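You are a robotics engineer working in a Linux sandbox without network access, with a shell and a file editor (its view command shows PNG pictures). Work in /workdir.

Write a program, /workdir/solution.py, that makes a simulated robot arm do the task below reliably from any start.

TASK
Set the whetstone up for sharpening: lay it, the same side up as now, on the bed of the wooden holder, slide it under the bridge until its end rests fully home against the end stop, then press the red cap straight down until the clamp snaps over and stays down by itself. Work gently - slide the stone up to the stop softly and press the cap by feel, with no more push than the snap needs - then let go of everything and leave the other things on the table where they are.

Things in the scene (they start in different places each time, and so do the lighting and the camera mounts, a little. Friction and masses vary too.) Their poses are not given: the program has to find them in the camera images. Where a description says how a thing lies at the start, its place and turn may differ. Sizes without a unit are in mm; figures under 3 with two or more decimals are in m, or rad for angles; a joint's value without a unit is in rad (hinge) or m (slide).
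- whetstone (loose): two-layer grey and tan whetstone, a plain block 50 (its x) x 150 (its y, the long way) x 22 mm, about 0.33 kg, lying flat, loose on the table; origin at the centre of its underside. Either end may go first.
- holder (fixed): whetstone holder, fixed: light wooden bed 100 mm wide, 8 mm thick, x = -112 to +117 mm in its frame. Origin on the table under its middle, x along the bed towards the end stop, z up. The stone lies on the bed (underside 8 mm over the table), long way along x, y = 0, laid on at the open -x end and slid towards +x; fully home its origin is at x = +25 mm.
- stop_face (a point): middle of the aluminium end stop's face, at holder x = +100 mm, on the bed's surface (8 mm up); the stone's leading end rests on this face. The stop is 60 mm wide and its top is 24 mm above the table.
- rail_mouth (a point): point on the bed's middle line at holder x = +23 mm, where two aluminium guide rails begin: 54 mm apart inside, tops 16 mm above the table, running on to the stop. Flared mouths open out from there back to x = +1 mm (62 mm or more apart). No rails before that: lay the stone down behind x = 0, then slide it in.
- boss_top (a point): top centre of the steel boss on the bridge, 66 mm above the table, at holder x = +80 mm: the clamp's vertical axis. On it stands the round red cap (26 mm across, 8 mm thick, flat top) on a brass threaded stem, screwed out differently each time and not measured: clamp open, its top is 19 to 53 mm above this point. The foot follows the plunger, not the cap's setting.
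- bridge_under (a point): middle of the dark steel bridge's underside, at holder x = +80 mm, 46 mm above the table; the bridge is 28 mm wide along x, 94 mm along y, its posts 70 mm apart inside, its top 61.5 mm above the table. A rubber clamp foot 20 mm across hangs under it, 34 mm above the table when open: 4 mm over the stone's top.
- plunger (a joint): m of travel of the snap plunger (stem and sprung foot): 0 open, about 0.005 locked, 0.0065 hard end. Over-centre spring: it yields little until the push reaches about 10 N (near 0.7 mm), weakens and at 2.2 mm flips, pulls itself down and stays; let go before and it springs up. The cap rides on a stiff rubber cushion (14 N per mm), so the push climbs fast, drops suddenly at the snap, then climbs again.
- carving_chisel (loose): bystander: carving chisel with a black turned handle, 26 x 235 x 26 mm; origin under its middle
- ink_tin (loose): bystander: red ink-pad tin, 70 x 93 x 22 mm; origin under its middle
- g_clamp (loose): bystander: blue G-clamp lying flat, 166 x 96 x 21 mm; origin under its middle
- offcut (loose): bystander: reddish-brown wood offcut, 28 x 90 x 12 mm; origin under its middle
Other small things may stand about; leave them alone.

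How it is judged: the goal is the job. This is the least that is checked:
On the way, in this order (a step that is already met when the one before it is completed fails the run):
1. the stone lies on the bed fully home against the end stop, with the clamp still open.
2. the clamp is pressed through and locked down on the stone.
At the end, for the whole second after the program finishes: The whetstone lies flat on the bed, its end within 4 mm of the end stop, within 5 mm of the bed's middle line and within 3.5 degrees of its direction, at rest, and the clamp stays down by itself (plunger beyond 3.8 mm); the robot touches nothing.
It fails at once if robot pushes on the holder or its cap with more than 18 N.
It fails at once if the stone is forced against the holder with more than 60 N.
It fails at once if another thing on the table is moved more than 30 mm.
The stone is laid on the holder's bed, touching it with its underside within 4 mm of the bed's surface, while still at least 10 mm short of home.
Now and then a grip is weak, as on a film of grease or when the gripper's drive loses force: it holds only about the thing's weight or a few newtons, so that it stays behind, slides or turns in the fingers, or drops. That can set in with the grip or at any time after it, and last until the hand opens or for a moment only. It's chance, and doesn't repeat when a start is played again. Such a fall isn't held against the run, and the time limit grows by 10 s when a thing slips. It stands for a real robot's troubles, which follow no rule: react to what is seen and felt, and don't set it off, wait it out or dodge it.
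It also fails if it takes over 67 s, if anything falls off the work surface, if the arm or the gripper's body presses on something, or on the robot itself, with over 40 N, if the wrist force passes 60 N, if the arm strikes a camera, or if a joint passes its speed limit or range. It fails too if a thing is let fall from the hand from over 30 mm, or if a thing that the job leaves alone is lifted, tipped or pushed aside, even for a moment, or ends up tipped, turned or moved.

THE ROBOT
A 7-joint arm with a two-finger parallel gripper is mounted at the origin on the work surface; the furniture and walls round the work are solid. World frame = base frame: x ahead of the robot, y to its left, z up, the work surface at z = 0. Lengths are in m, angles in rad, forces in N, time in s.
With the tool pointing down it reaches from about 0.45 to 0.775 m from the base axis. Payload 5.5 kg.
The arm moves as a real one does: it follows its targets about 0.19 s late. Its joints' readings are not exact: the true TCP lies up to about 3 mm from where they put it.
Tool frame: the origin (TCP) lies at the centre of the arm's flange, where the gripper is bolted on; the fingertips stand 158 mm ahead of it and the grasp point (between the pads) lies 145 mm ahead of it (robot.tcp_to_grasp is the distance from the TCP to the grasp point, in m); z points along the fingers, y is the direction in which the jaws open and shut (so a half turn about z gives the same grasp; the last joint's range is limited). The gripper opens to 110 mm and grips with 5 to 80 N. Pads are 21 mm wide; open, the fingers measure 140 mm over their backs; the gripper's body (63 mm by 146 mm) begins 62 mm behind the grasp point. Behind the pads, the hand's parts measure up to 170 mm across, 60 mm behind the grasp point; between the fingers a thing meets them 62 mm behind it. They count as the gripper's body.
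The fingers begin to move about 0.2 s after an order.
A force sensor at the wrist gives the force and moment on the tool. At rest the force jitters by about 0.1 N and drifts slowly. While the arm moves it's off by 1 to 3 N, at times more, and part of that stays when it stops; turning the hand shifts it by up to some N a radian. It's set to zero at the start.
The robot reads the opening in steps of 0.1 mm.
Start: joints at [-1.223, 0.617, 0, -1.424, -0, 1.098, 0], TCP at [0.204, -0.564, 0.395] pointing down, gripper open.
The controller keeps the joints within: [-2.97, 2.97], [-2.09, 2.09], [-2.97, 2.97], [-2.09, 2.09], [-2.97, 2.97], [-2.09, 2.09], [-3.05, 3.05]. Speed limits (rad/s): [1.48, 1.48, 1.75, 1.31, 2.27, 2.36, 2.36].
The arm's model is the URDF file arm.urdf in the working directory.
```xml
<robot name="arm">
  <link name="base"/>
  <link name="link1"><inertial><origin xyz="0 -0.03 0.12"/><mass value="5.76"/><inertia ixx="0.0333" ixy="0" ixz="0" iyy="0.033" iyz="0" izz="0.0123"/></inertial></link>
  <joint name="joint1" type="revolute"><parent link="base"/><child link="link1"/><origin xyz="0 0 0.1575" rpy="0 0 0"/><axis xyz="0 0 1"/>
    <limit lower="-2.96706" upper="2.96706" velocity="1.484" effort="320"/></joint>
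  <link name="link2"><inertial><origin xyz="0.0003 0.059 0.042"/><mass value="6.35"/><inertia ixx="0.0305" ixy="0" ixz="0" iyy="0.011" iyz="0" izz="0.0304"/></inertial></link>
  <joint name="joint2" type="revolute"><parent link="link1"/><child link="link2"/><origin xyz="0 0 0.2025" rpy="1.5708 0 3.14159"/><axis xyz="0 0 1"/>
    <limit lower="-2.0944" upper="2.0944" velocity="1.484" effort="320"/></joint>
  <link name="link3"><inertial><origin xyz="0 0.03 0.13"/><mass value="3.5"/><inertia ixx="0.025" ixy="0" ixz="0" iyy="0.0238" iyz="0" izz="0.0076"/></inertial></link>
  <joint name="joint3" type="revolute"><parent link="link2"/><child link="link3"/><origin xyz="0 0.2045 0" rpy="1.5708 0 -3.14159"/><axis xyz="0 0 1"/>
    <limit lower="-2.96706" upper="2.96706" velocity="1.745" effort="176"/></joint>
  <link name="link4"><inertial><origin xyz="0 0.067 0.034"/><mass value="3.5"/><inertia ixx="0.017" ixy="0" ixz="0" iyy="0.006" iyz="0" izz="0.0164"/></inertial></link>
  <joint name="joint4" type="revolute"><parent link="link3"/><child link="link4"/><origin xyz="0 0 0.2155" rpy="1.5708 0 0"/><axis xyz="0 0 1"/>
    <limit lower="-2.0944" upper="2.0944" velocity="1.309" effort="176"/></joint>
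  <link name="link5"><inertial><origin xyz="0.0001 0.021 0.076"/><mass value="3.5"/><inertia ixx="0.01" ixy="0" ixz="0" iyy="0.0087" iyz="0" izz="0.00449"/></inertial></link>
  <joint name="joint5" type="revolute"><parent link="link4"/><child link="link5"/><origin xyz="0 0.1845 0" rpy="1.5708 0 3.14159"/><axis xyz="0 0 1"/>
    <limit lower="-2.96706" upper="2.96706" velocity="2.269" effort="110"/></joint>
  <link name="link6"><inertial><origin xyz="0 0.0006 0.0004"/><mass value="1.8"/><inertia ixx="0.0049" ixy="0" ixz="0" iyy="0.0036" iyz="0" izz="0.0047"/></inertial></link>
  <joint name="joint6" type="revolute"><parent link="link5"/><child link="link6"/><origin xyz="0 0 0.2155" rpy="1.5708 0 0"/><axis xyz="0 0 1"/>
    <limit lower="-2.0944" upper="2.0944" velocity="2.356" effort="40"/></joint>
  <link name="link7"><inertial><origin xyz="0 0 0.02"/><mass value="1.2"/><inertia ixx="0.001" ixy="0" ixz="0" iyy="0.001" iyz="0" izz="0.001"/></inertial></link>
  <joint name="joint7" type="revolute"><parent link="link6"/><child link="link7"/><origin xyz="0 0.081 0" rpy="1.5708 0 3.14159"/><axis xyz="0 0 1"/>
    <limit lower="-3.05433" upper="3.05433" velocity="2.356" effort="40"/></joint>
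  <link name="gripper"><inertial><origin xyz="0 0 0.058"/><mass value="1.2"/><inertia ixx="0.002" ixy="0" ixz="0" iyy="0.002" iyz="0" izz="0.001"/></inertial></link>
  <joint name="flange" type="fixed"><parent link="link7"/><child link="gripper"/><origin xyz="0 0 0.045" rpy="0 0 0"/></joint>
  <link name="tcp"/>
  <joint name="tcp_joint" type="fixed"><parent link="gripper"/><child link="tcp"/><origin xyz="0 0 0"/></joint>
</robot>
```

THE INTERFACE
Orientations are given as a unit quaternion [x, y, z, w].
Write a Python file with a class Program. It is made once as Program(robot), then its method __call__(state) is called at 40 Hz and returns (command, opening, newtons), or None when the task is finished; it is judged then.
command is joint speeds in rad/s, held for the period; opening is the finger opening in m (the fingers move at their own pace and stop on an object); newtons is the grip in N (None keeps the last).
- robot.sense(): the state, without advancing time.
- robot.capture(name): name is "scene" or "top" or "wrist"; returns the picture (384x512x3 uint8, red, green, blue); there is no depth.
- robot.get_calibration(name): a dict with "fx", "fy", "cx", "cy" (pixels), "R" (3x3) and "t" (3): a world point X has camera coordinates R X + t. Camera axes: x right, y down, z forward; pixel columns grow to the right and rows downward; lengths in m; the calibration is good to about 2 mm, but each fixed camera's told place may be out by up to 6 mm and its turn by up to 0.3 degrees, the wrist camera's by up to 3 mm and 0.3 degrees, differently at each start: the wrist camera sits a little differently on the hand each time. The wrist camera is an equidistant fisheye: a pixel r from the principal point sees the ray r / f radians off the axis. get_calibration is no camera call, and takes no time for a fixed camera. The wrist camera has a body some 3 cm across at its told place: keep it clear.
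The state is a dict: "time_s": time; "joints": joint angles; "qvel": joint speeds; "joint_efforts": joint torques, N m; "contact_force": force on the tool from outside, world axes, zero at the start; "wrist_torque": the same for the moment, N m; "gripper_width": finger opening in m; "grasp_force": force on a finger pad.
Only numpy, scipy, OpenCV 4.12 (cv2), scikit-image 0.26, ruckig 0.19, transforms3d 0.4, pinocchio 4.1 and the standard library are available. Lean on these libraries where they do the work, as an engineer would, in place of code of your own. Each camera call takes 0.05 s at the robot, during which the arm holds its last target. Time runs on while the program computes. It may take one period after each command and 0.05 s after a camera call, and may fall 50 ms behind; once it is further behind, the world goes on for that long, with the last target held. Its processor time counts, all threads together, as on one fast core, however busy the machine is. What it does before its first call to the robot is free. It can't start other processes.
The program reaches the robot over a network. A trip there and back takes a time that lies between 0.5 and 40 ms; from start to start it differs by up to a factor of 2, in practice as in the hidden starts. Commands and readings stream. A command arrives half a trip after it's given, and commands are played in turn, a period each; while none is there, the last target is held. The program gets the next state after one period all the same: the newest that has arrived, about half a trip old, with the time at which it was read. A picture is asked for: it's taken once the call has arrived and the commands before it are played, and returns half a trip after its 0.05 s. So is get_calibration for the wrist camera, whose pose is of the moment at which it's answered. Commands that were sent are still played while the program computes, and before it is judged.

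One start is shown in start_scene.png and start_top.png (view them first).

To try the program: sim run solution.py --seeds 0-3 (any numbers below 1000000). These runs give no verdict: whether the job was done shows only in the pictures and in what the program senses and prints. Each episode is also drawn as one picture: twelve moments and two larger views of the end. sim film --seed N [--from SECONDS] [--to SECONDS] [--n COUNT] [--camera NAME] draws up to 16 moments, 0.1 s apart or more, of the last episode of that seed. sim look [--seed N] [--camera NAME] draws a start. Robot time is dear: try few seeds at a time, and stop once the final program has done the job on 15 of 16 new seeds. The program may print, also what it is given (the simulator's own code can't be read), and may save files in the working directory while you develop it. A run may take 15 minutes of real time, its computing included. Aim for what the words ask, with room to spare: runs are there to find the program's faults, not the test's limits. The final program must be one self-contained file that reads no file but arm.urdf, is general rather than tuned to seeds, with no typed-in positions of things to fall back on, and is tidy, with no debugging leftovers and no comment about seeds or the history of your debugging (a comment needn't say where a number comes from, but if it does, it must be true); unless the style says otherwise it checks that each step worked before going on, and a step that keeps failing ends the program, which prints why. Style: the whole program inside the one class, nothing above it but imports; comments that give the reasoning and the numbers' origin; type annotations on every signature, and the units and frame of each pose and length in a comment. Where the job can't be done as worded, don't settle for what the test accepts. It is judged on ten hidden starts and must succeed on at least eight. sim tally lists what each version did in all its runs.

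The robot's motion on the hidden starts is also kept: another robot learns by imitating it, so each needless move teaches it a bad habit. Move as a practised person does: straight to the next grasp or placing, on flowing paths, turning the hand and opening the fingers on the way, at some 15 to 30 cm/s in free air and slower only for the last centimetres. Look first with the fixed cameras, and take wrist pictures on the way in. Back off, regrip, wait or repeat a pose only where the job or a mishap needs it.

View /workdir/start_scene.png

View /workdir/start_top.png

```bash
cd /workdir; ls -la; sim --help; sim run --help; sim look --help; sim film --help; nproc; python -V
```

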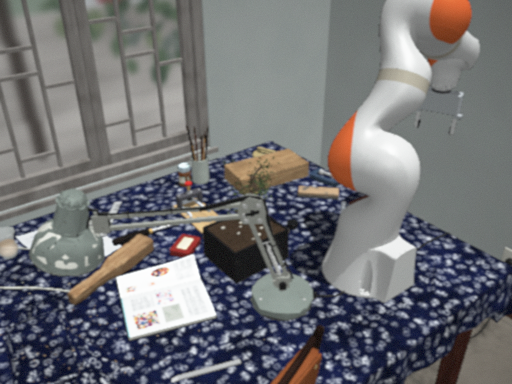

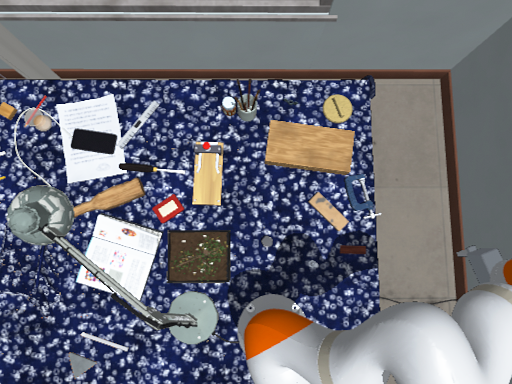

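```text
total 672
drwxr-xr-x  3 agent agent   4096 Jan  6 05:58 .
drwxr-xr-x 23 root  root    4096 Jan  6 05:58 ..
-rw-r--r--  1 agent agent   3282 Jan  1  1970 arm.urdf
drwxr-xr-x  2 agent agent   4096 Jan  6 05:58 pics
-rw-r--r--  1 agent agent 332118 Jan  1  1970 start_scene.png
-rw-r--r--  1 agent agent 335786 Jan  1  1970 start_top.png
usage: sim [-h] {run,look,film,tally} ...

positional arguments:
  {run,look,film,tally}

options:
  -h, --help            show this help message and exit
usage: sim run [-h] [--seeds SEEDS] [--film] program

positional arguments:
  program

options:
  -h, --help     show this help message and exit
  --seeds SEEDS
  --film
usage: sim look [-h] [--seed SEED] [--camera CAMERA]

options:
  -h, --help       show this help message and exit
  --seed SEED
  --camera CAMERA
usage: sim film [-h] [--seed SEED] [--from START] [--to STOP] [--n N]
                [--camera CAMERA]

options:
  -h, --help       show this help message and exit
  --seed SEED
  --from START
  --to STOP
  --n N
  --camera CAMERA
4
Python 3.13.15
```

```bash
cd /workdir; for s in 0 1 2 3 4 5; do sim look --seed $s --camera top; done; sim look --seed 0 --camera wrist; sim look --seed 0; ls -la pics; sim tally; python -c "import matplotlib; print(matplotlib.__version__)"
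```

```text
picture: /workdir/pics/look_1.png
picture: /workdir/pics/look_2.png
picture: /workdir/pics/look_3.png
picture: /workdir/pics/look_4.png
picture: /workdir/pics/look_5.png
picture: /workdir/pics/look_6.png
picture: /workdir/pics/look_7.png
picture: /workdir/pics/look_8.png
total 2580
drwxr-xr-x 2 agent agent   4096 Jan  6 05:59 .
drwxr-xr-x 3 agent agent   4096 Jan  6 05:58 ..
-rw-r--r-- 1 agent agent 340602 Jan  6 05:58 look_1.png
-rw-r--r-- 1 agent agent 341149 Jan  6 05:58 look_2.png
-rw-r--r-- 1 agent agent 342291 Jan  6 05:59 look_3.png
-rw-r--r-- 1 agent agent 342420 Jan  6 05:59 look_4.png
-rw-r--r-- 1 agent agent 340440 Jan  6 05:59 look_5.png
-rw-r--r-- 1 agent agent 342022 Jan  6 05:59 look_6.png
-rw-r--r-- 1 agent agent 239000 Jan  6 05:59 look_7.png
-rw-r--r-- 1 agent agent 326580 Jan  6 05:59 look_8.png
no runs yet
Traceback (most recent call last):
  File "<string>", line 1, in <module>
    import matplotlib; print(matplotlib.__version__)
    ^^^^^^^^^^^^^^^^^
ModuleNotFoundError: No module named 'matplotlib'
```

```bash
cd /workdir; mkdir -p dev; cat > dev/mont.py <<'E'
import sys,cv2,numpy as np
def mont(ims,cols,out,s=1):
    ims=[cv2.resize(i,None,fx=s,fy=s,interpolation=cv2.INTER_CUBIC) for i in ims]
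    while len(ims)%cols: ims.append(np.zeros_like(ims[0]))
    cv2.imwrite(out,np.vstack([np.hstack(ims[i:i+cols]) for i in range(0,len(ims),cols)]))
if __name__=="__main__":
    mont([cv2.imread(f) for f in sys.argv[4:]],int(sys.argv[2]),sys.argv[1],float(sys.argv[3]))
E
python dev/mont.py dev/m.png 3 1.2 pics/look_[1-6].png;python dev/mont.py dev/m2.png 2 1.5 pics/look_[78].png
```

View /workdir/dev/m.png

View /workdir/dev/m2.png

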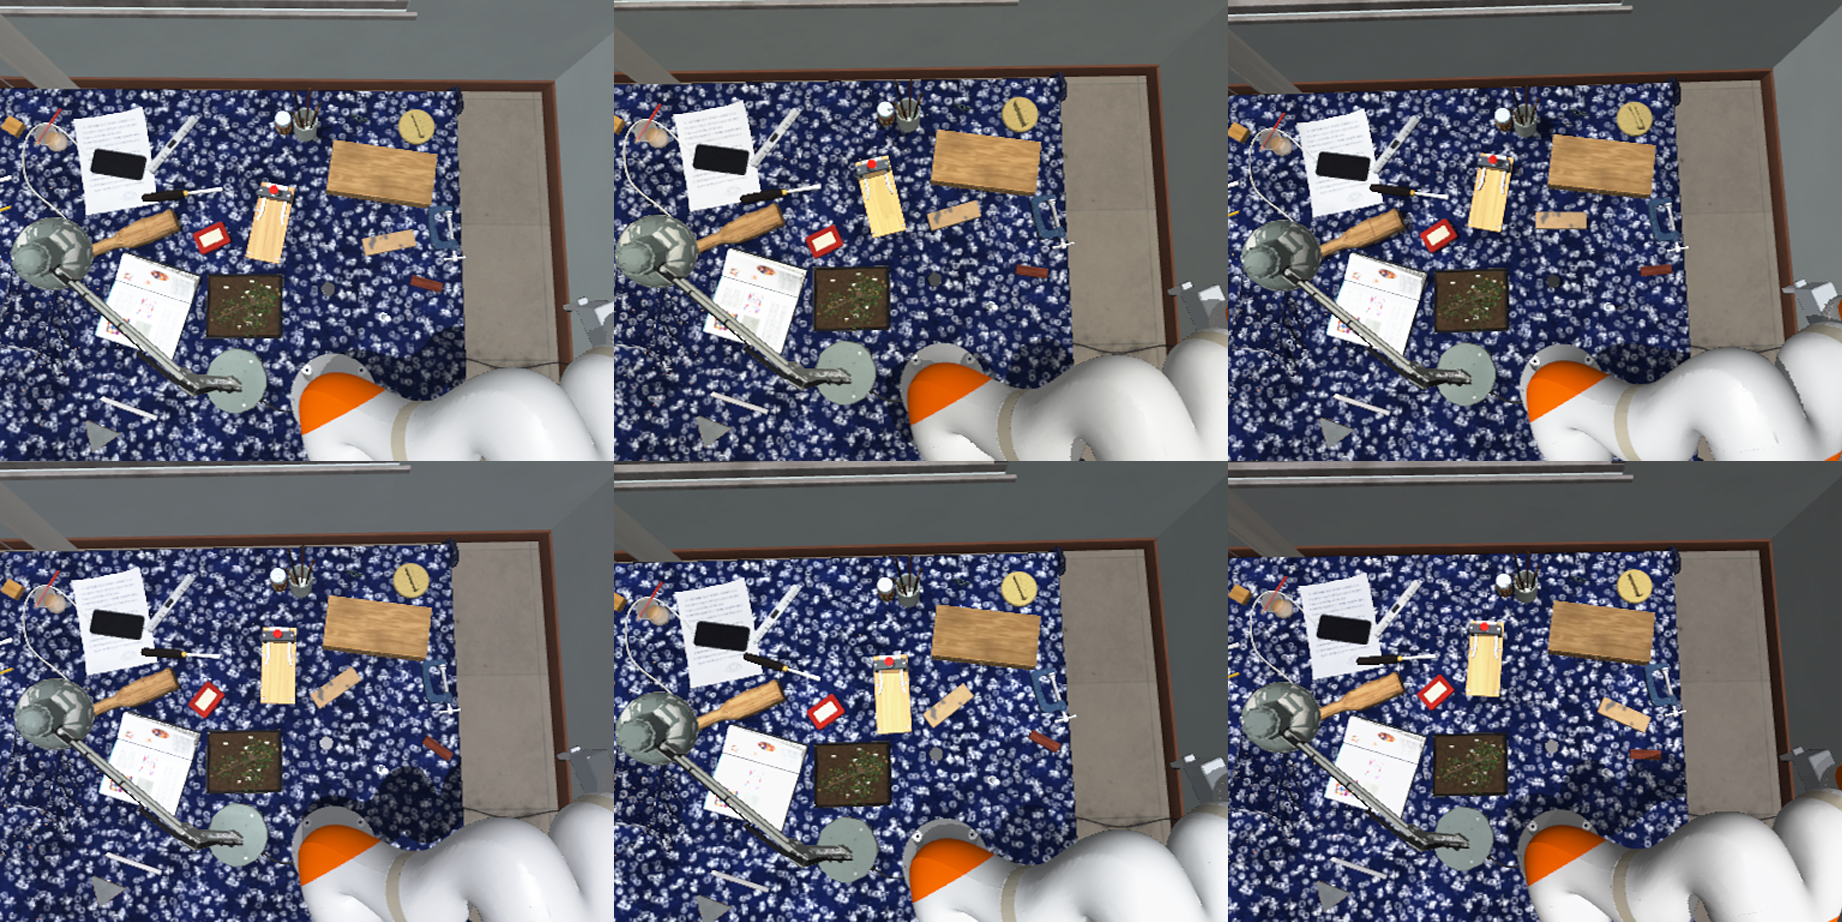

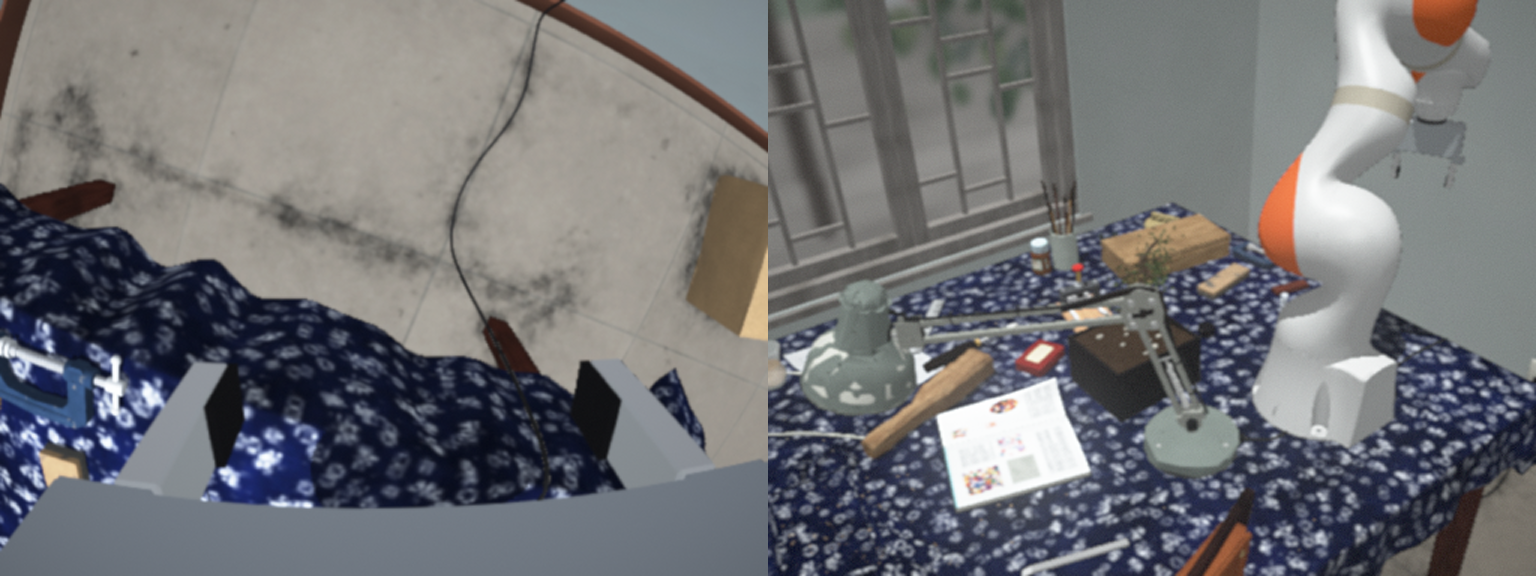

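```bash
cd /workdir; cat arm.urdf | head -5; cat > dev/probe0.py <<'E'
import numpy as np, pickle, time, os
class Program:
    def __init__(s, robot):
        s.r=robot
        print([a for a in dir(robot) if not a.startswith('_')], robot.tcp_to_grasp)
    def __call__(s, st):
        d={'st':st}
        for n in ('top','scene','wrist'):
            d[n]=(s.r.capture(n), s.r.get_calibration(n))
            print(n,d[n][1], s.r.sense()['time_s'])
        print(st)
        pickle.dump(d,open('dev/p0_%d.pkl'%(time.time()*1000),'wb'))
        return None
E
sim run dev/probe0.py --seeds 0-1; ls dev pics
```

```text
<robot name="arm">
  <link name="base"/>
  <link name="link1"><inertial><origin xyz="0 -0.03 0.12"/><mass value="5.76"/><inertia ixx="0.0333" ixy="0" ixz="0" iyy="0.033" iyz="0" izz="0.0123"/></inertial></link>
  <joint name="joint1" type="revolute"><parent link="base"/><child link="link1"/><origin xyz="0 0 0.1575" rpy="0 0 0"/><axis xyz="0 0 1"/>
    <limit lower="-2.96706" upper="2.96706" velocity="1.484" effort="320"/></joint>
seed 0: ran (1.48 s)
  peaks (forces smoothed over 0.04 s; joint_speed as a share of its limit): {'wrist_N': 0.03, 'joint_speed': 0.0}
  printed:
    ['MotionError', 'capture', 'get_calibration', 'sense', 'tcp_to_grasp'] 0.145
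    top {'fx': 391.5361814007599, 'fy': 391.5361814007599, 'cx': 252.08297348266314, 'cy': 189.69860223643232, 'R': array([[ 0.00264428, -0.99999457,  0.00196776],
           [-0.99163366, -0.00287612, -0.12905196],
           [ 0.12905691, -0.00161005, -0.99163588]]), 't': array([0.08899687, 0.47974765, 1.32254924])} 0.0583
    scene {'fx': 510.2941081373312, 'fy': 510.2941081373312, 'cx': 254.09953085093508, 'cy': 192.57530849564915, 'R': array([[-0.61225846, -0.79028315, -0.02433337],
           [-0.39531868,  0.33262948, -0.85620136],
           [ 0.68473551, -0.51459709, -0.51606891]]), 't': array([0.31626135, 0.20731465, 1.49759403])} 0.1167
    wrist {'fx': 332.5586915218221, 'fy': 332.5586915218221, 'cx': 251.08943928393532, 'cy': 188.41987202757474, 'R': array([[-9.39997481e-01, -3.41181383e-01,  1.40504833e-05],
           [-3.24719630e-01,  8.94655923e-01,  3.06835367e-01],
           [-1.04699085e-01,  2.88419909e-01, -9.51762606e-01]]), 't': array([0.00879177, 0.53113559, 0.56665028])} 0.1833
    {'time_s': 0.0, 'joints': array([-1.22302003e+00,  6.17288927e-01,  3.84533132e-05, -1.42439194e+00,
           -7.49602153e-08,  1.09824736e+00,  3.79749526e-05]), 'qvel': array([-1.16792936e-03, -3.78743324e-04, -1.00640285e-03,  7.13292973e-05,
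            4.11066963e-04,  2.05084282e-03,  1.53603795e-04]), 'joint_efforts': array([-1.05656313e-02, -6.03920565e+01, -5.00722718e-01,  2.47050677e+01,
           -6.34934390e-01,  4.58612667e-04,  1.29242208e-02]), 'contact_force': array([0., 0., 0.]), 'wrist_torque': array([-0.0019098 , -0.00123533, -0.00287264]), 'grasp_force': 0.0, 'gripper_width': 0.11045200000000001}
seed 1: ran (1.47 s)
  peaks (forces smoothed over 0.04 s; joint_speed as a share of its limit): {'wrist_N': 0.03, 'joint_speed': 0.0}
  printed:
    ['MotionError', 'capture', 'get_calibration', 'sense', 'tcp_to_grasp'] 0.145
    top {'fx': 391.5361814007599, 'fy': 391.5361814007599, 'cx': 252.08297348266314, 'cy': 189.69860223643232, 'R': array([[-0.01921723, -0.99980476,  0.00459763],
           [-0.99432741,  0.0186304 , -0.10471822],
           [ 0.10461211, -0.00658394, -0.99449131]]), 't': array([0.08135942, 0.44467073, 1.32987559])} 0.0583
    scene {'fx': 510.2941081373312, 'fy': 510.2941081373312, 'cx': 254.09953085093508, 'cy': 192.57530849564915, 'R': array([[-0.58708521, -0.80950844, -0.00520023],
           [-0.41362338,  0.30548445, -0.85766832],
           [ 0.69587833, -0.50137345, -0.51417702]]), 't': array([0.35949305, 0.22418786, 1.49089001])} 0.1083
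    wrist {'fx': 332.5586915218221, 'fy': 332.5586915218221, 'cx': 251.08943928393532, 'cy': 188.41987202757474, 'R': array([[-9.39997371e-01, -3.41181686e-01,  1.41017032e-05],
           [-3.24719870e-01,  8.94655731e-01,  3.06835671e-01],
           [-1.04699328e-01,  2.88420145e-01, -9.51762508e-01]]), 't': array([0.00878799, 0.53113572, 0.56664761])} 0.1667
    {'time_s': 0.0, 'joints': array([-1.22299572e+00,  6.17311203e-01,  4.55440601e-06, -1.42441613e+00,
            6.79159738e-06,  1.09831165e+00, -1.00705094e-05]), 'qvel': array([-9.98525437e-04,  5.14819747e-05,  1.20380029e-03,  1.07351457e-03,
            5.56484428e-04,  1.17150423e-03,  4.85496949e-04]), 'joint_efforts': array([-8.68568949e-03, -6.03780679e+01, -4.93997911e-01,  2.47217195e+01,
           -6.22473565e-01,  5.83119672e-03,  1.27051977e-02]), 'contact_force': array([0., 0., 0.]), 'wrist_torque': array([ 0.00283475, -0.00648579,  0.00191889]), 'grasp_force': 0.0, 'gripper_width': 0.11045200000000001}
2 run
dev:
m.png
m2.png
mont.py
p0_1799215180129.pkl
p0_1799215180502.pkl
probe0.py

pics:
look_1.png
look_2.png
look_3.png
look_4.png
look_5.png
look_6.png
look_7.png
look_8.png
```

```bash
cd /workdir; cat > dev/a.py <<'E'
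import pickle,glob,numpy as np,cv2,pinocchio as pin
from mont import mont
np.set_printoptions(precision=4,suppress=True)
m=pin.buildModelFromUrdf('arm.urdf');D=m.createData();f=m.getFrameId('tcp')
ims=[]
for p in sorted(glob.glob('dev/p0_*')):
    d=pickle.load(open(p,'rb'))
    pin.framesForwardKinematics(m,D,d['st']['joints']);T=D.oMf[f].homogeneous
    c=d['wrist'][1];C=np.eye(4);C[:3,:3]=c['R'];C[:3,3]=c['t']
    print(T,'\n',np.linalg.inv(C@T))
    for n in('top','scene'):
        c=d[n][1];print(n,-c['R'].T@c['t'])
    im,c=d['top'];
    xs=np.arange(0.9,0.1,-.001);ys=np.arange(0.45,-0.45,-.001)
    X=np.stack(np.broadcast_arrays(xs[:,None],ys[None],0.01),-1)@c['R'].T+c['t']
    o=cv2.remap(im[...,::-1].copy(),(X[...,0]/X[...,2]*c['fx']+c['cx']).astype('f4'),(X[...,1]/X[...,2]*c['fy']+c['cy']).astype('f4'),cv2.INTER_CUBIC)
    for k in range(0,800,100): cv2.putText(o,'%.1f'%xs[k],(0,k+5),0,.5,(0,255,255));cv2.line(o,(30,k),(50,k),(0,255,255))
    for k in range(50,900,100): cv2.putText(o,'%.1f'%ys[k],(k,790),0,.5,(0,255,255));cv2.line(o,(k,760),(k,780),(0,255,255))
    ims.append(o)
mont(ims,2,'dev/m.png')
E
python dev/a.py
```

View /workdir/dev/m.png

```text
[[-0.3408  0.9401  0.0005  0.2044]
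 [ 0.9401  0.3408 -0.0015 -0.5639]
 [-0.0016  0.     -1.      0.395 ]
 [ 0.      0.      0.      1.    ]] 
 [[-0.0004  0.9513  0.3083 -0.0796]
 [-1.     -0.0003 -0.0001  0.009 ]
 [-0.     -0.3083  0.9513  0.0188]
 [ 0.      0.      0.      1.    ]]
top [0.3046 0.0818 1.3687]
scene [-0.7337  0.97    0.9607]
[[-0.3408  0.9401  0.0006  0.2044]
 [ 0.9401  0.3408 -0.0016 -0.5639]
 [-0.0017  0.     -1.      0.395 ]
 [ 0.      0.      0.      1.    ]] 
 [[-0.0004  0.9513  0.3084 -0.0796]
 [-1.     -0.0004 -0.0002  0.009 ]
 [-0.     -0.3084  0.9513  0.0188]
 [ 0.      0.      0.      1.    ]]
top [0.3048 0.0925 1.3732]
scene [-0.7499  0.9516  0.9581]
```

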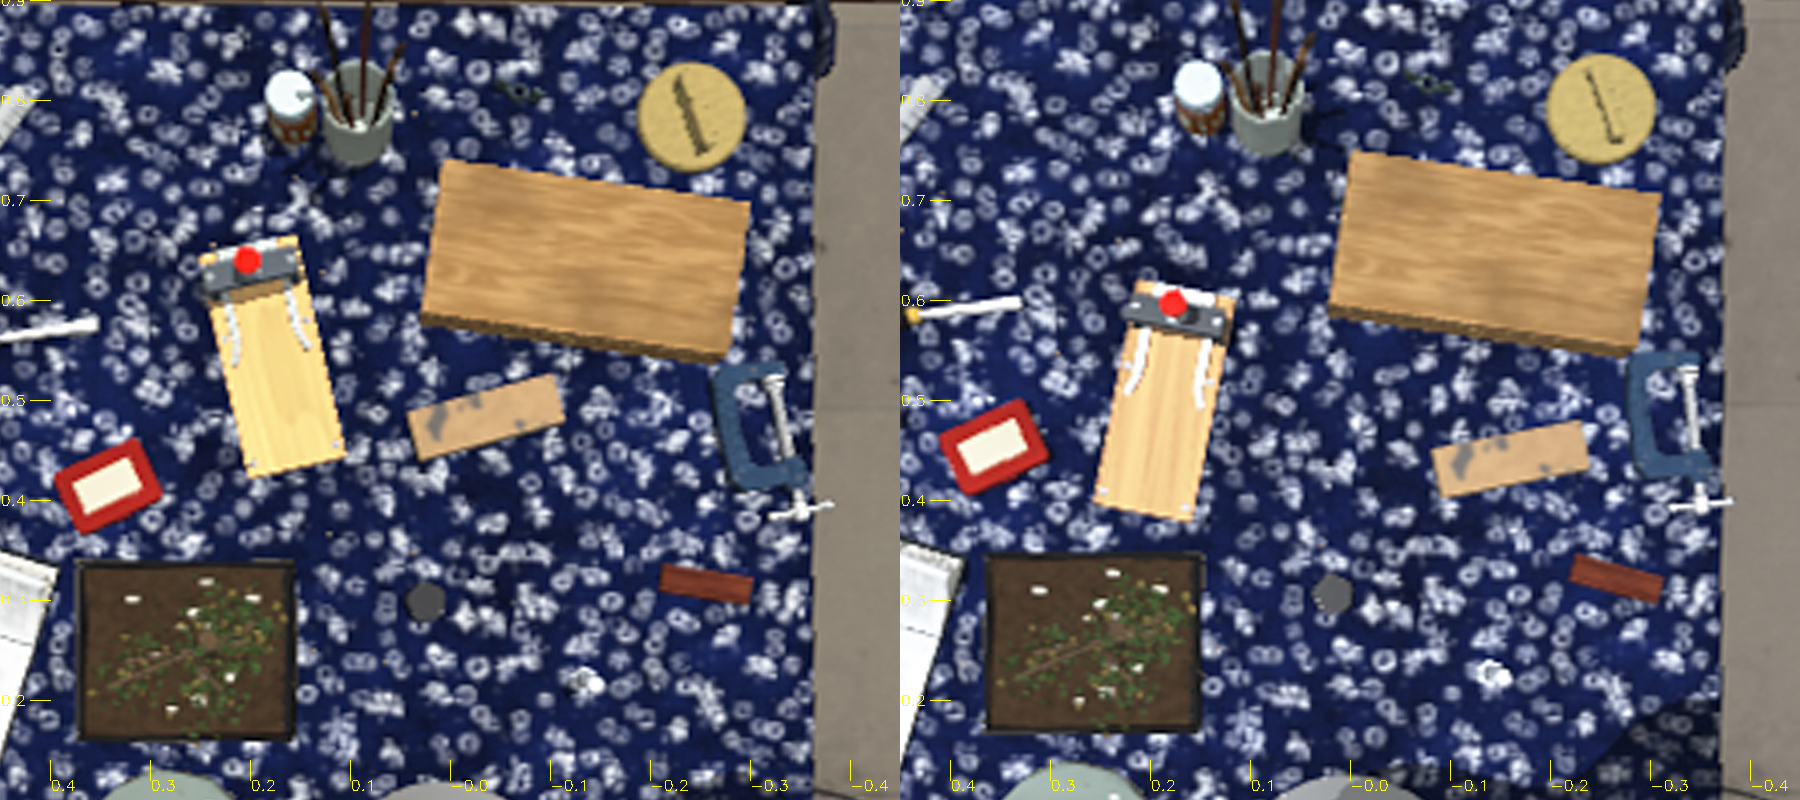

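```bash
cd /workdir; mkdir -p dev/looks; for s in $(seq 0 39); do f=$(sim look --seed $s --camera top | awk '{print $2}'); mv $f dev/looks/top_$s.png; done
cat > dev/reg.py <<'E'
import pickle,glob,numpy as np,cv2
from mont import mont
ds=[pickle.load(open(p,'rb')) for p in sorted(glob.glob('dev/p0_*'))]
im0,c=ds[0]['top'];K=np.array([[c['fx'],0,c['cx']],[0,c['fy'],c['cy']],[0,0,1]])
sift=cv2.SIFT_create();k0,d0=sift.detectAndCompute(cv2.cvtColor(im0,cv2.COLOR_RGB2GRAY),None)
P=np.array([k.pt for k in k0]);r=np.c_[P,np.ones(len(P))]@np.linalg.inv(K).T@c['R'];o=-c['R'].T@c['t'];W=o+r*(-o[2]/r[:,2])[:,None]
ims=[];out={}
for s in range(40):
    b=cv2.imread(f'dev/looks/top_{s}.png');k,d=sift.detectAndCompute(cv2.cvtColor(b,cv2.COLOR_BGR2GRAY),None)
    ms=[a for a,e in cv2.BFMatcher().knnMatch(d0,d,k=2) if a.distance<.7*e.distance]
    ok,rv,t,inl=cv2.solvePnPRansac(W[[m.queryIdx for m in ms]],np.array([k[m.trainIdx].pt for m in ms]),K,None,reprojectionError=1.)
    cc=dict(c,R=cv2.Rodrigues(rv)[0],t=t.ravel());out[s]=(b[...,::-1].copy(),cc)
    xs=np.arange(0.75,0.25,-.0016);ys=np.arange(0.35,-0.35,-.0016)
    X=np.stack(np.broadcast_arrays(xs[:,None],ys[None],0.01),-1)@cc['R'].T+cc['t']
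    i=cv2.remap(b,(X[...,0]/X[...,2]*c['fx']+c['cx']).astype('f4'),(X[...,1]/X[...,2]*c['fy']+c['cy']).astype('f4'),cv2.INTER_CUBIC)
    cv2.putText(i,str(s),(5,20),0,.7,(0,255,255),2);ims.append(i)
pickle.dump(out,open('dev/tops.pkl','wb'))
mont(ims[:20],4,'dev/m.png');mont(ims[20:],4,'dev/m2.png')
E
python dev/reg.py
```

View /workdir/dev/m.png

View /workdir/dev/m2.png

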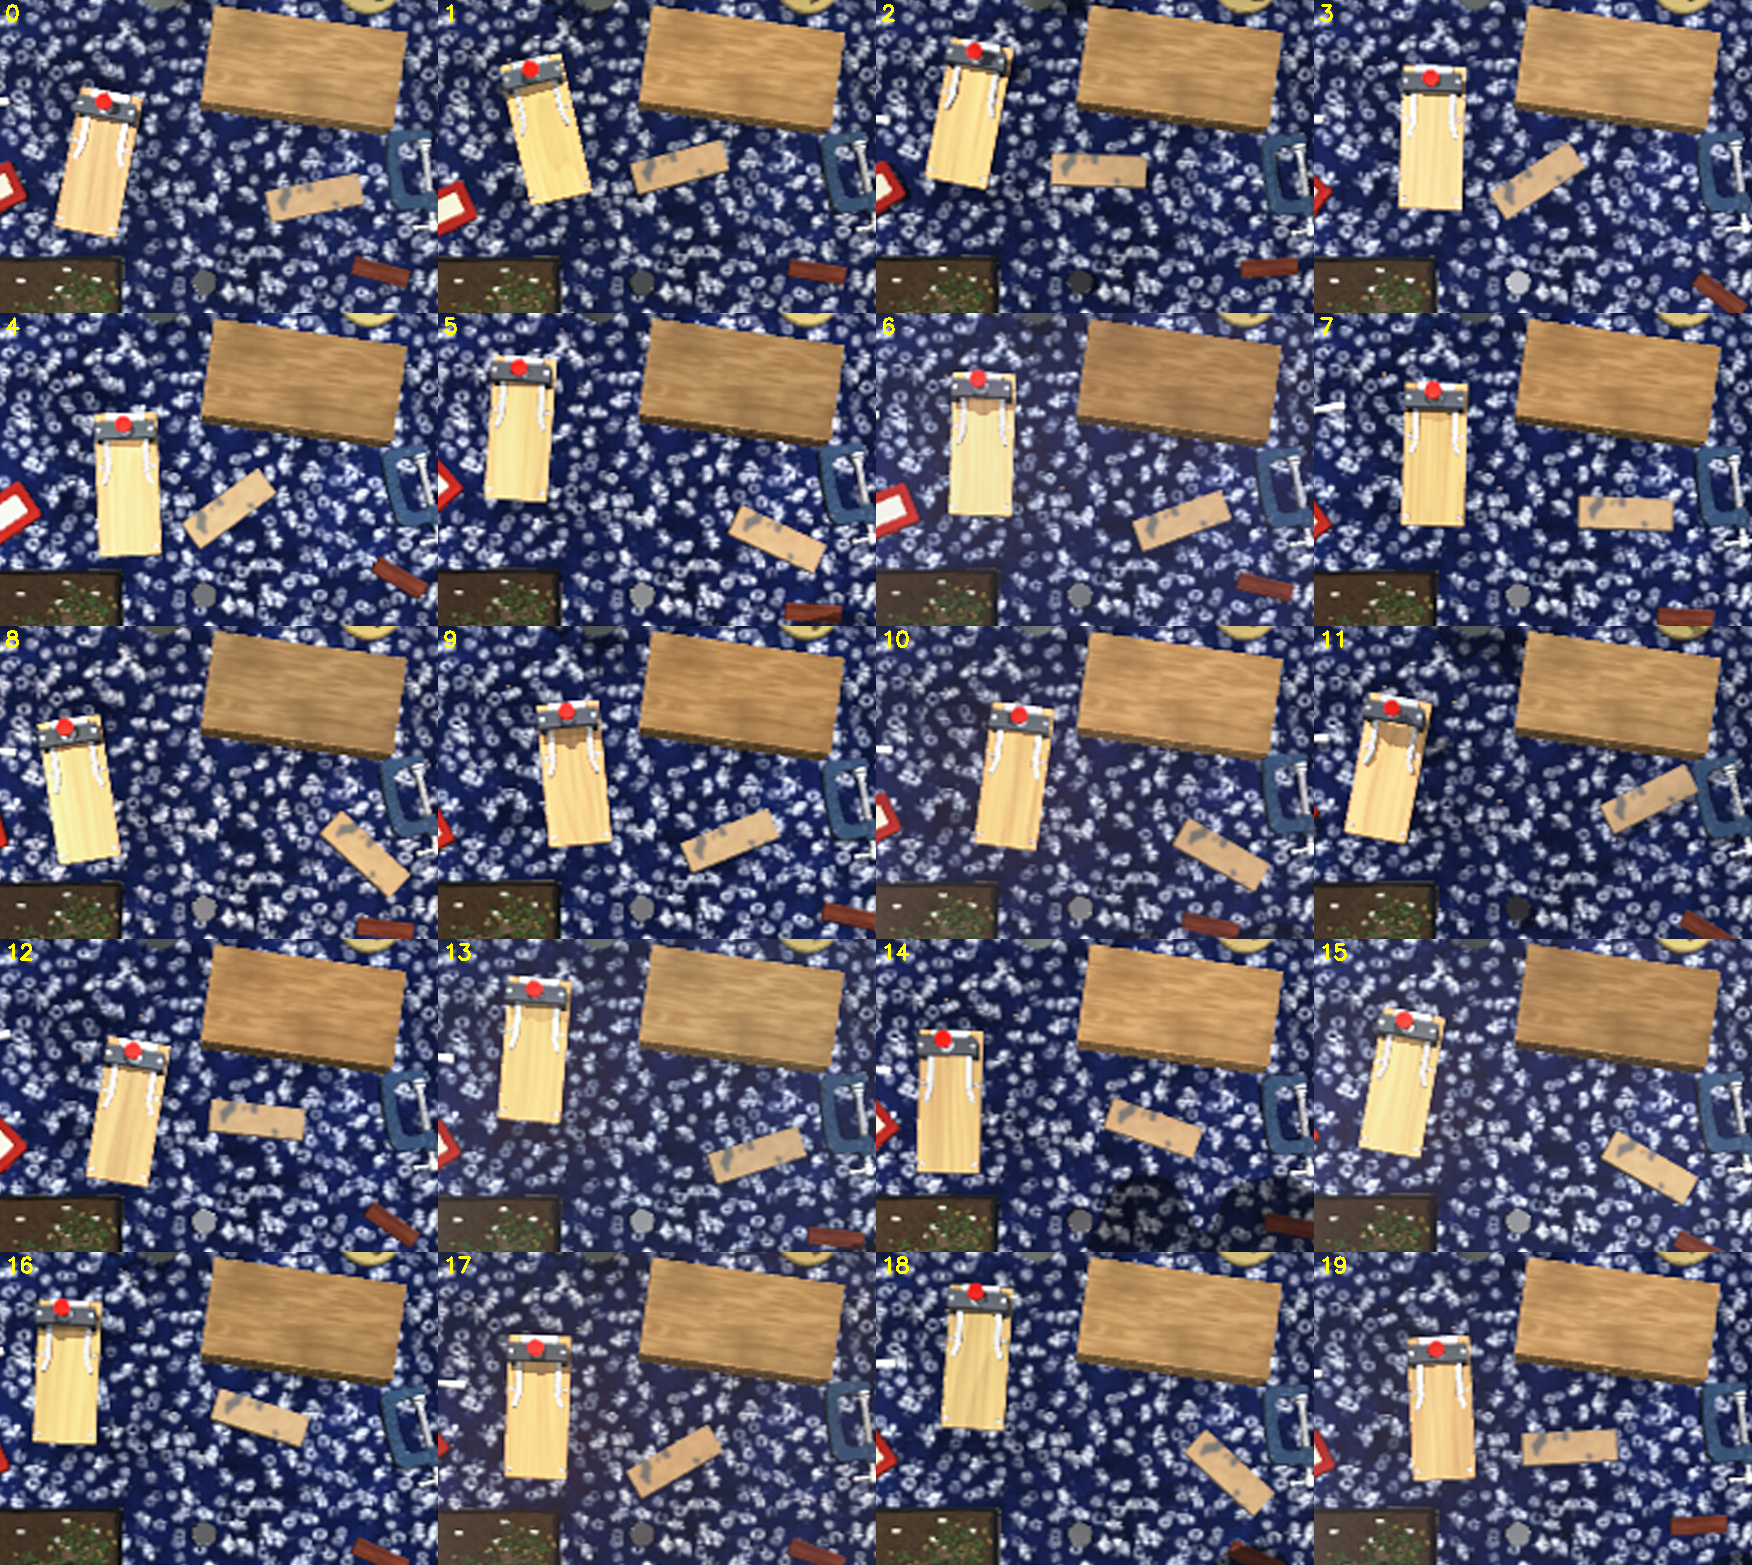

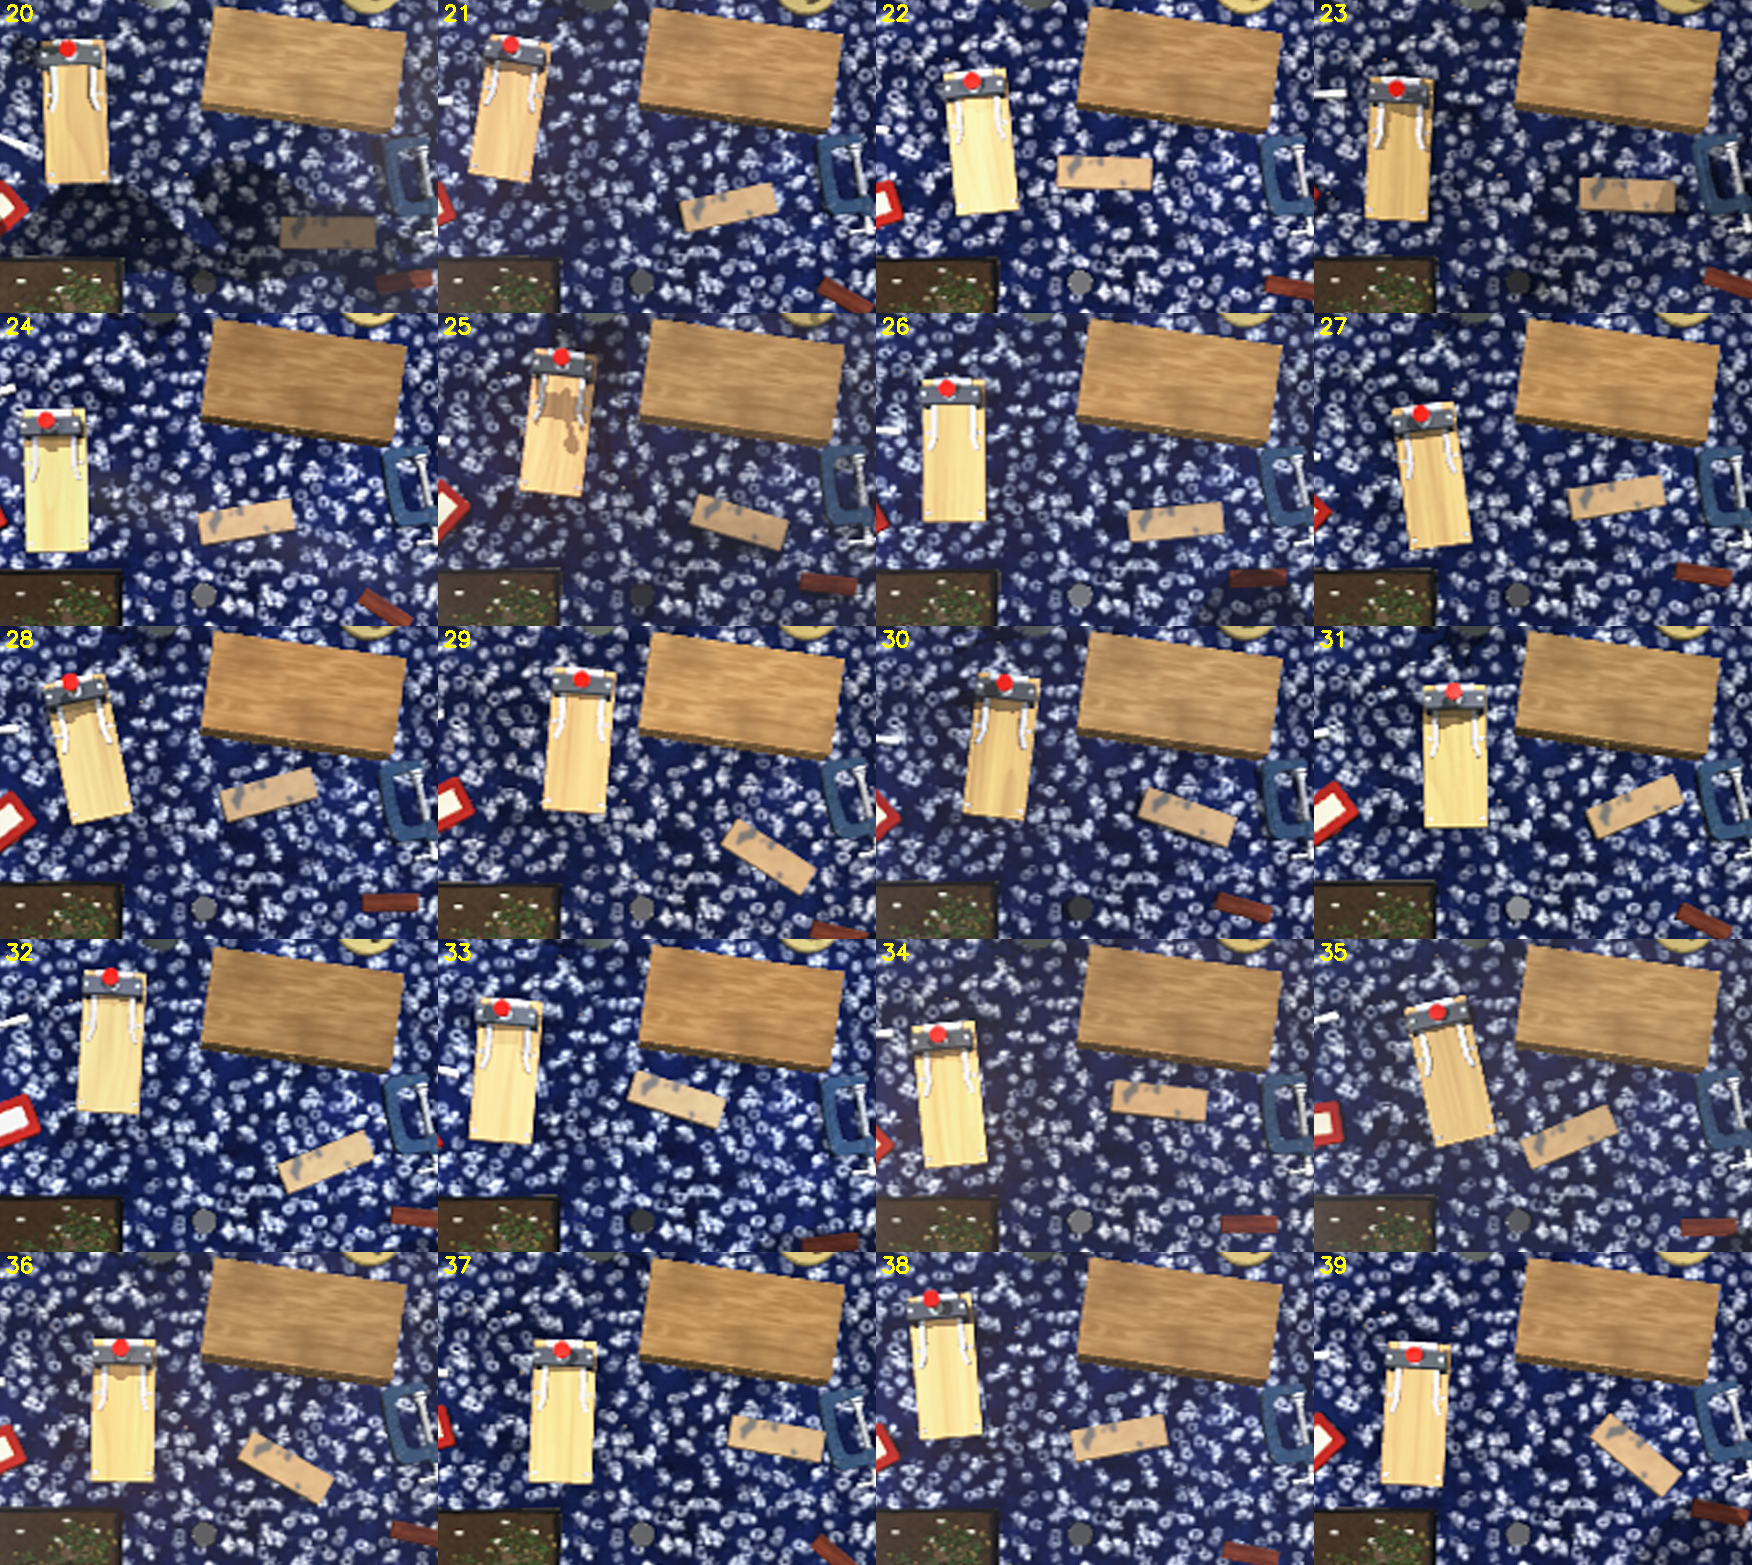

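```bash
cd /workdir; cat > dev/probe1.py <<'E'
import numpy as np, pickle, time, cv2, pinocchio as pin
class Program:
    def __init__(s, robot):
        s.r=robot; s.m=pin.buildModelFromUrdf('arm.urdf'); s.d=s.m.createData(); s.f=s.m.getFrameId('tcp')
        s.g=s.job(); s.log=[]; s.pics=[]; s.w=0.08; s.n=30; s.tag=''
    def fk(s,q):
        pin.framesForwardKinematics(s.m,s.d,q); return s.d.oMf[s.f].copy()
    def pose(s,q):
        T=s.fk(q); p=T.translation+.158*T.rotation[:,2]; return np.r_[p,np.arctan2(-T.rotation[1,0],-T.rotation[0,0])]
    def ik(s,p):
        c,n=np.cos(p[3]),np.sin(p[3]); R=np.array([[-c,-n,0],[-n,c,0],[0,0,-1.]]); q=s.q.copy()
        for _ in range(3):
            T=s.fk(q); e=np.r_[p[:3]+[0,0,.158]-T.translation,pin.log3(R@T.rotation.T)]
            J=pin.computeFrameJacobian(s.m,s.d,q,s.f,pin.LOCAL_WORLD_ALIGNED); k=[0,1,3,4,5,6]
            q[k]+=np.linalg.solve(J[:,k],e)
        return q
    def __call__(s,st):
        s.st=st
        if not s.log: s.q=st['joints'].copy(); s.p=s.pose(s.q)
        try: next(s.g)
        except StopIteration:
            pickle.dump((s.log,s.pics),open('dev/p1.pkl','wb')); return None
        q=s.ik(s.p); v=(q-s.q)*40; s.q=q
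        s.log.append(dict(st,cmd=s.p.copy(),qc=q,pose=s.pose(st['joints']),tag=s.tag))
        return v,s.w,s.n
    def pic(s,n='wrist',cal=True):
        t0=s.r.sense()['time_s']; im=s.r.capture(n); st=s.r.sense(); c=s.r.get_calibration(n) if cal else None
        s.pics.append(dict(n=n,im=im,c=c,t0=t0,st=st,tag=s.tag,k=len(s.log))); return im,c
    def mv(s,p,T,pics=()):
        p0=s.p.copy(); N=int(T*40)
        for i in range(1,N+1):
            u=i/N; s.p=p0+(np.array(p)-p0)*u**3*(10-15*u+6*u*u)
            if i in pics: s.pic(cal=False)
            yield
    def wait(s,T):
        for _ in range(int(T*40)): yield
    def rects(s,im,c,z,fish,ctr,half,res):
        a=np.arange(-half,half,res); X=np.stack(np.broadcast_arrays(ctr[0]+a[None],ctr[1]+a[:,None],z),-1)@c['R'].T+c['t']
        r=np.hypot(X[...,0],X[...,1]); k=np.arctan2(r,X[...,2])/r if fish else 1/X[...,2]
        o=cv2.remap(im,(X[...,0]*k*c['fx']+c['cx']).astype('f4'),(X[...,1]*k*c['fy']+c['cy']).astype('f4'),1).astype('f4')
        m=((o[...,0]-o[...,2])/(o[...,0]+o[...,2]+20)>.08).astype('u1'); out=[]
        for k in cv2.findContours(m,0,1)[0]:
            (x,y),(w,h),an=cv2.minAreaRect(k)
            if w<h: w,h,an=h,w,an+90
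            if h*res>.03: out.append((ctr[0]-half+x*res,ctr[1]-half+y*res,w*res,h*res,np.radians(an)))
        print(np.round(out,4)); return np.array(out)
    def job(s):
        im,c=s.pic('top'); s.pic('scene'); s.pic()
        R=s.rects(im,c,.015,0,(.5,0),.35,.001)
        S=R[np.argmin(abs(R[:,2]-.15)+abs(R[:,3]-.05))]; H=R[np.argmin(abs(R[:,2]-.19)+abs(R[:,3]-.1))]
        h=S[4]%np.pi-np.pi; hh=(H[4]+np.pi/2)%np.pi-np.pi/2; u=np.array([np.cos(hh),np.sin(hh)]); ho=H[:2]+u*(.112-H[2]/2)
        s.tag='go'; yield from s.mv([*S[:2],.1,h],2.5,(85,))
        yield from s.wait(.6); im,c=s.pic(); s.pic('scene')
        R=s.rects(im,c,.022,1,S[:2],.12,.0005); S2=R[np.argmin(abs(R[:,2]-.15)+abs(R[:,3]-.05))]; ho+=S2[:2]-S[:2]; S=S2; h=S[4]%np.pi-np.pi
        s.tag='down'; yield from s.mv([*S[:2],.0125,h],1.2,(15,25)); yield from s.wait(.4); s.pic()
        s.tag='close'; s.w=0; yield from s.wait(1.0); s.pic()
        s.tag='lift'; yield from s.mv([*S[:2],.05,h],.7); s.pic(cal=False)
        s.tag='carry'; L=ho-u*.078; yield from s.mv([*L,.05,hh],2.,(55,68)); yield from s.wait(.5); s.pic(); s.pic('top'); s.pic('scene')
        s.tag='lower'; yield from s.mv([*L,.025,hh],.7); yield from s.wait(.3); f0=s.st['contact_force']
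        s.tag='touch'
        while s.st['contact_force'][2]-f0[2]<2.5 and s.p[2]>.015: s.p[2]-=.003/40; yield
        s.tag='hold'; yield from s.wait(.8); s.pic()
        s.tag='up'; yield from s.mv(s.p+[0,0,.001,0],.4); yield from s.wait(.3)
        s.tag='slide'; f0=s.st['contact_force']
        for i in range(500):
            f=s.st['contact_force']-f0; v=np.array([-u[1],u[0]])
            if f[:2]@u<-6 or (s.p[:2]-ho)@u>.033: break
            x=(s.p[:2]-ho)@u
            s.p[:2]+=(u*(.015 if -.04<x<.012 else .008 if x<0 else .003)+v*np.clip(np.sign(f[:2]@v)*max(abs(f[:2]@v)-1.5,0)*.0005,-.004,.004))/40
            if i%70==69: s.pic()
            yield
        s.tag='stop'; yield from s.wait(.7); s.pic(); s.pic('scene')
        s.tag='open'; s.p[:2]-=u*.0005; s.w=.075; yield from s.wait(.6); s.pic()
        s.tag='rise'; yield from s.mv(s.p+[0,0,.06,0],.8); yield from s.wait(.3); s.pic()
        s.w=0; yield from s.mv(s.p+[0,0,.06,0],.8); yield from s.wait(.3); s.pic()
        yield from s.mv([*(ho+u*.08),.14,hh],.8); yield from s.wait(.4); s.pic(); s.pic('scene')
E
sim run dev/probe1.py --seeds 1
```

```text
seed 1: ran (33.45 s)
  peaks (forces smoothed over 0.04 s; joint_speed as a share of its limit): {'wrist_N': 29.38, 'joint_speed': 0.64}
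  printed:
    [[ 0.4176  0.3299  0.0731  0.0721  2.0074]
     [ 0.6385  0.2025  0.031   0.031   1.3734]
     [ 0.248   0.255   0.188   0.172   1.5708]
     [ 0.772   0.1563  0.0473  0.0342  1.6575]
     [ 0.5421  0.1778  0.2311  0.1043  0.2253]
     [ 0.482  -0.0349  0.1532  0.0531  1.8356]
     [ 0.781  -0.24    0.11    0.108   3.1416]
     [ 0.6361 -0.1337  0.3141  0.1698  1.4297]]
    [[ 0.486  -0.0396  0.1539  0.0521  1.8334]
     [ 0.577  -0.0489  0.212   0.049   1.5708]]
seed 1 drawn, picture: /workdir/pics/film_3_1.png
1 run
```

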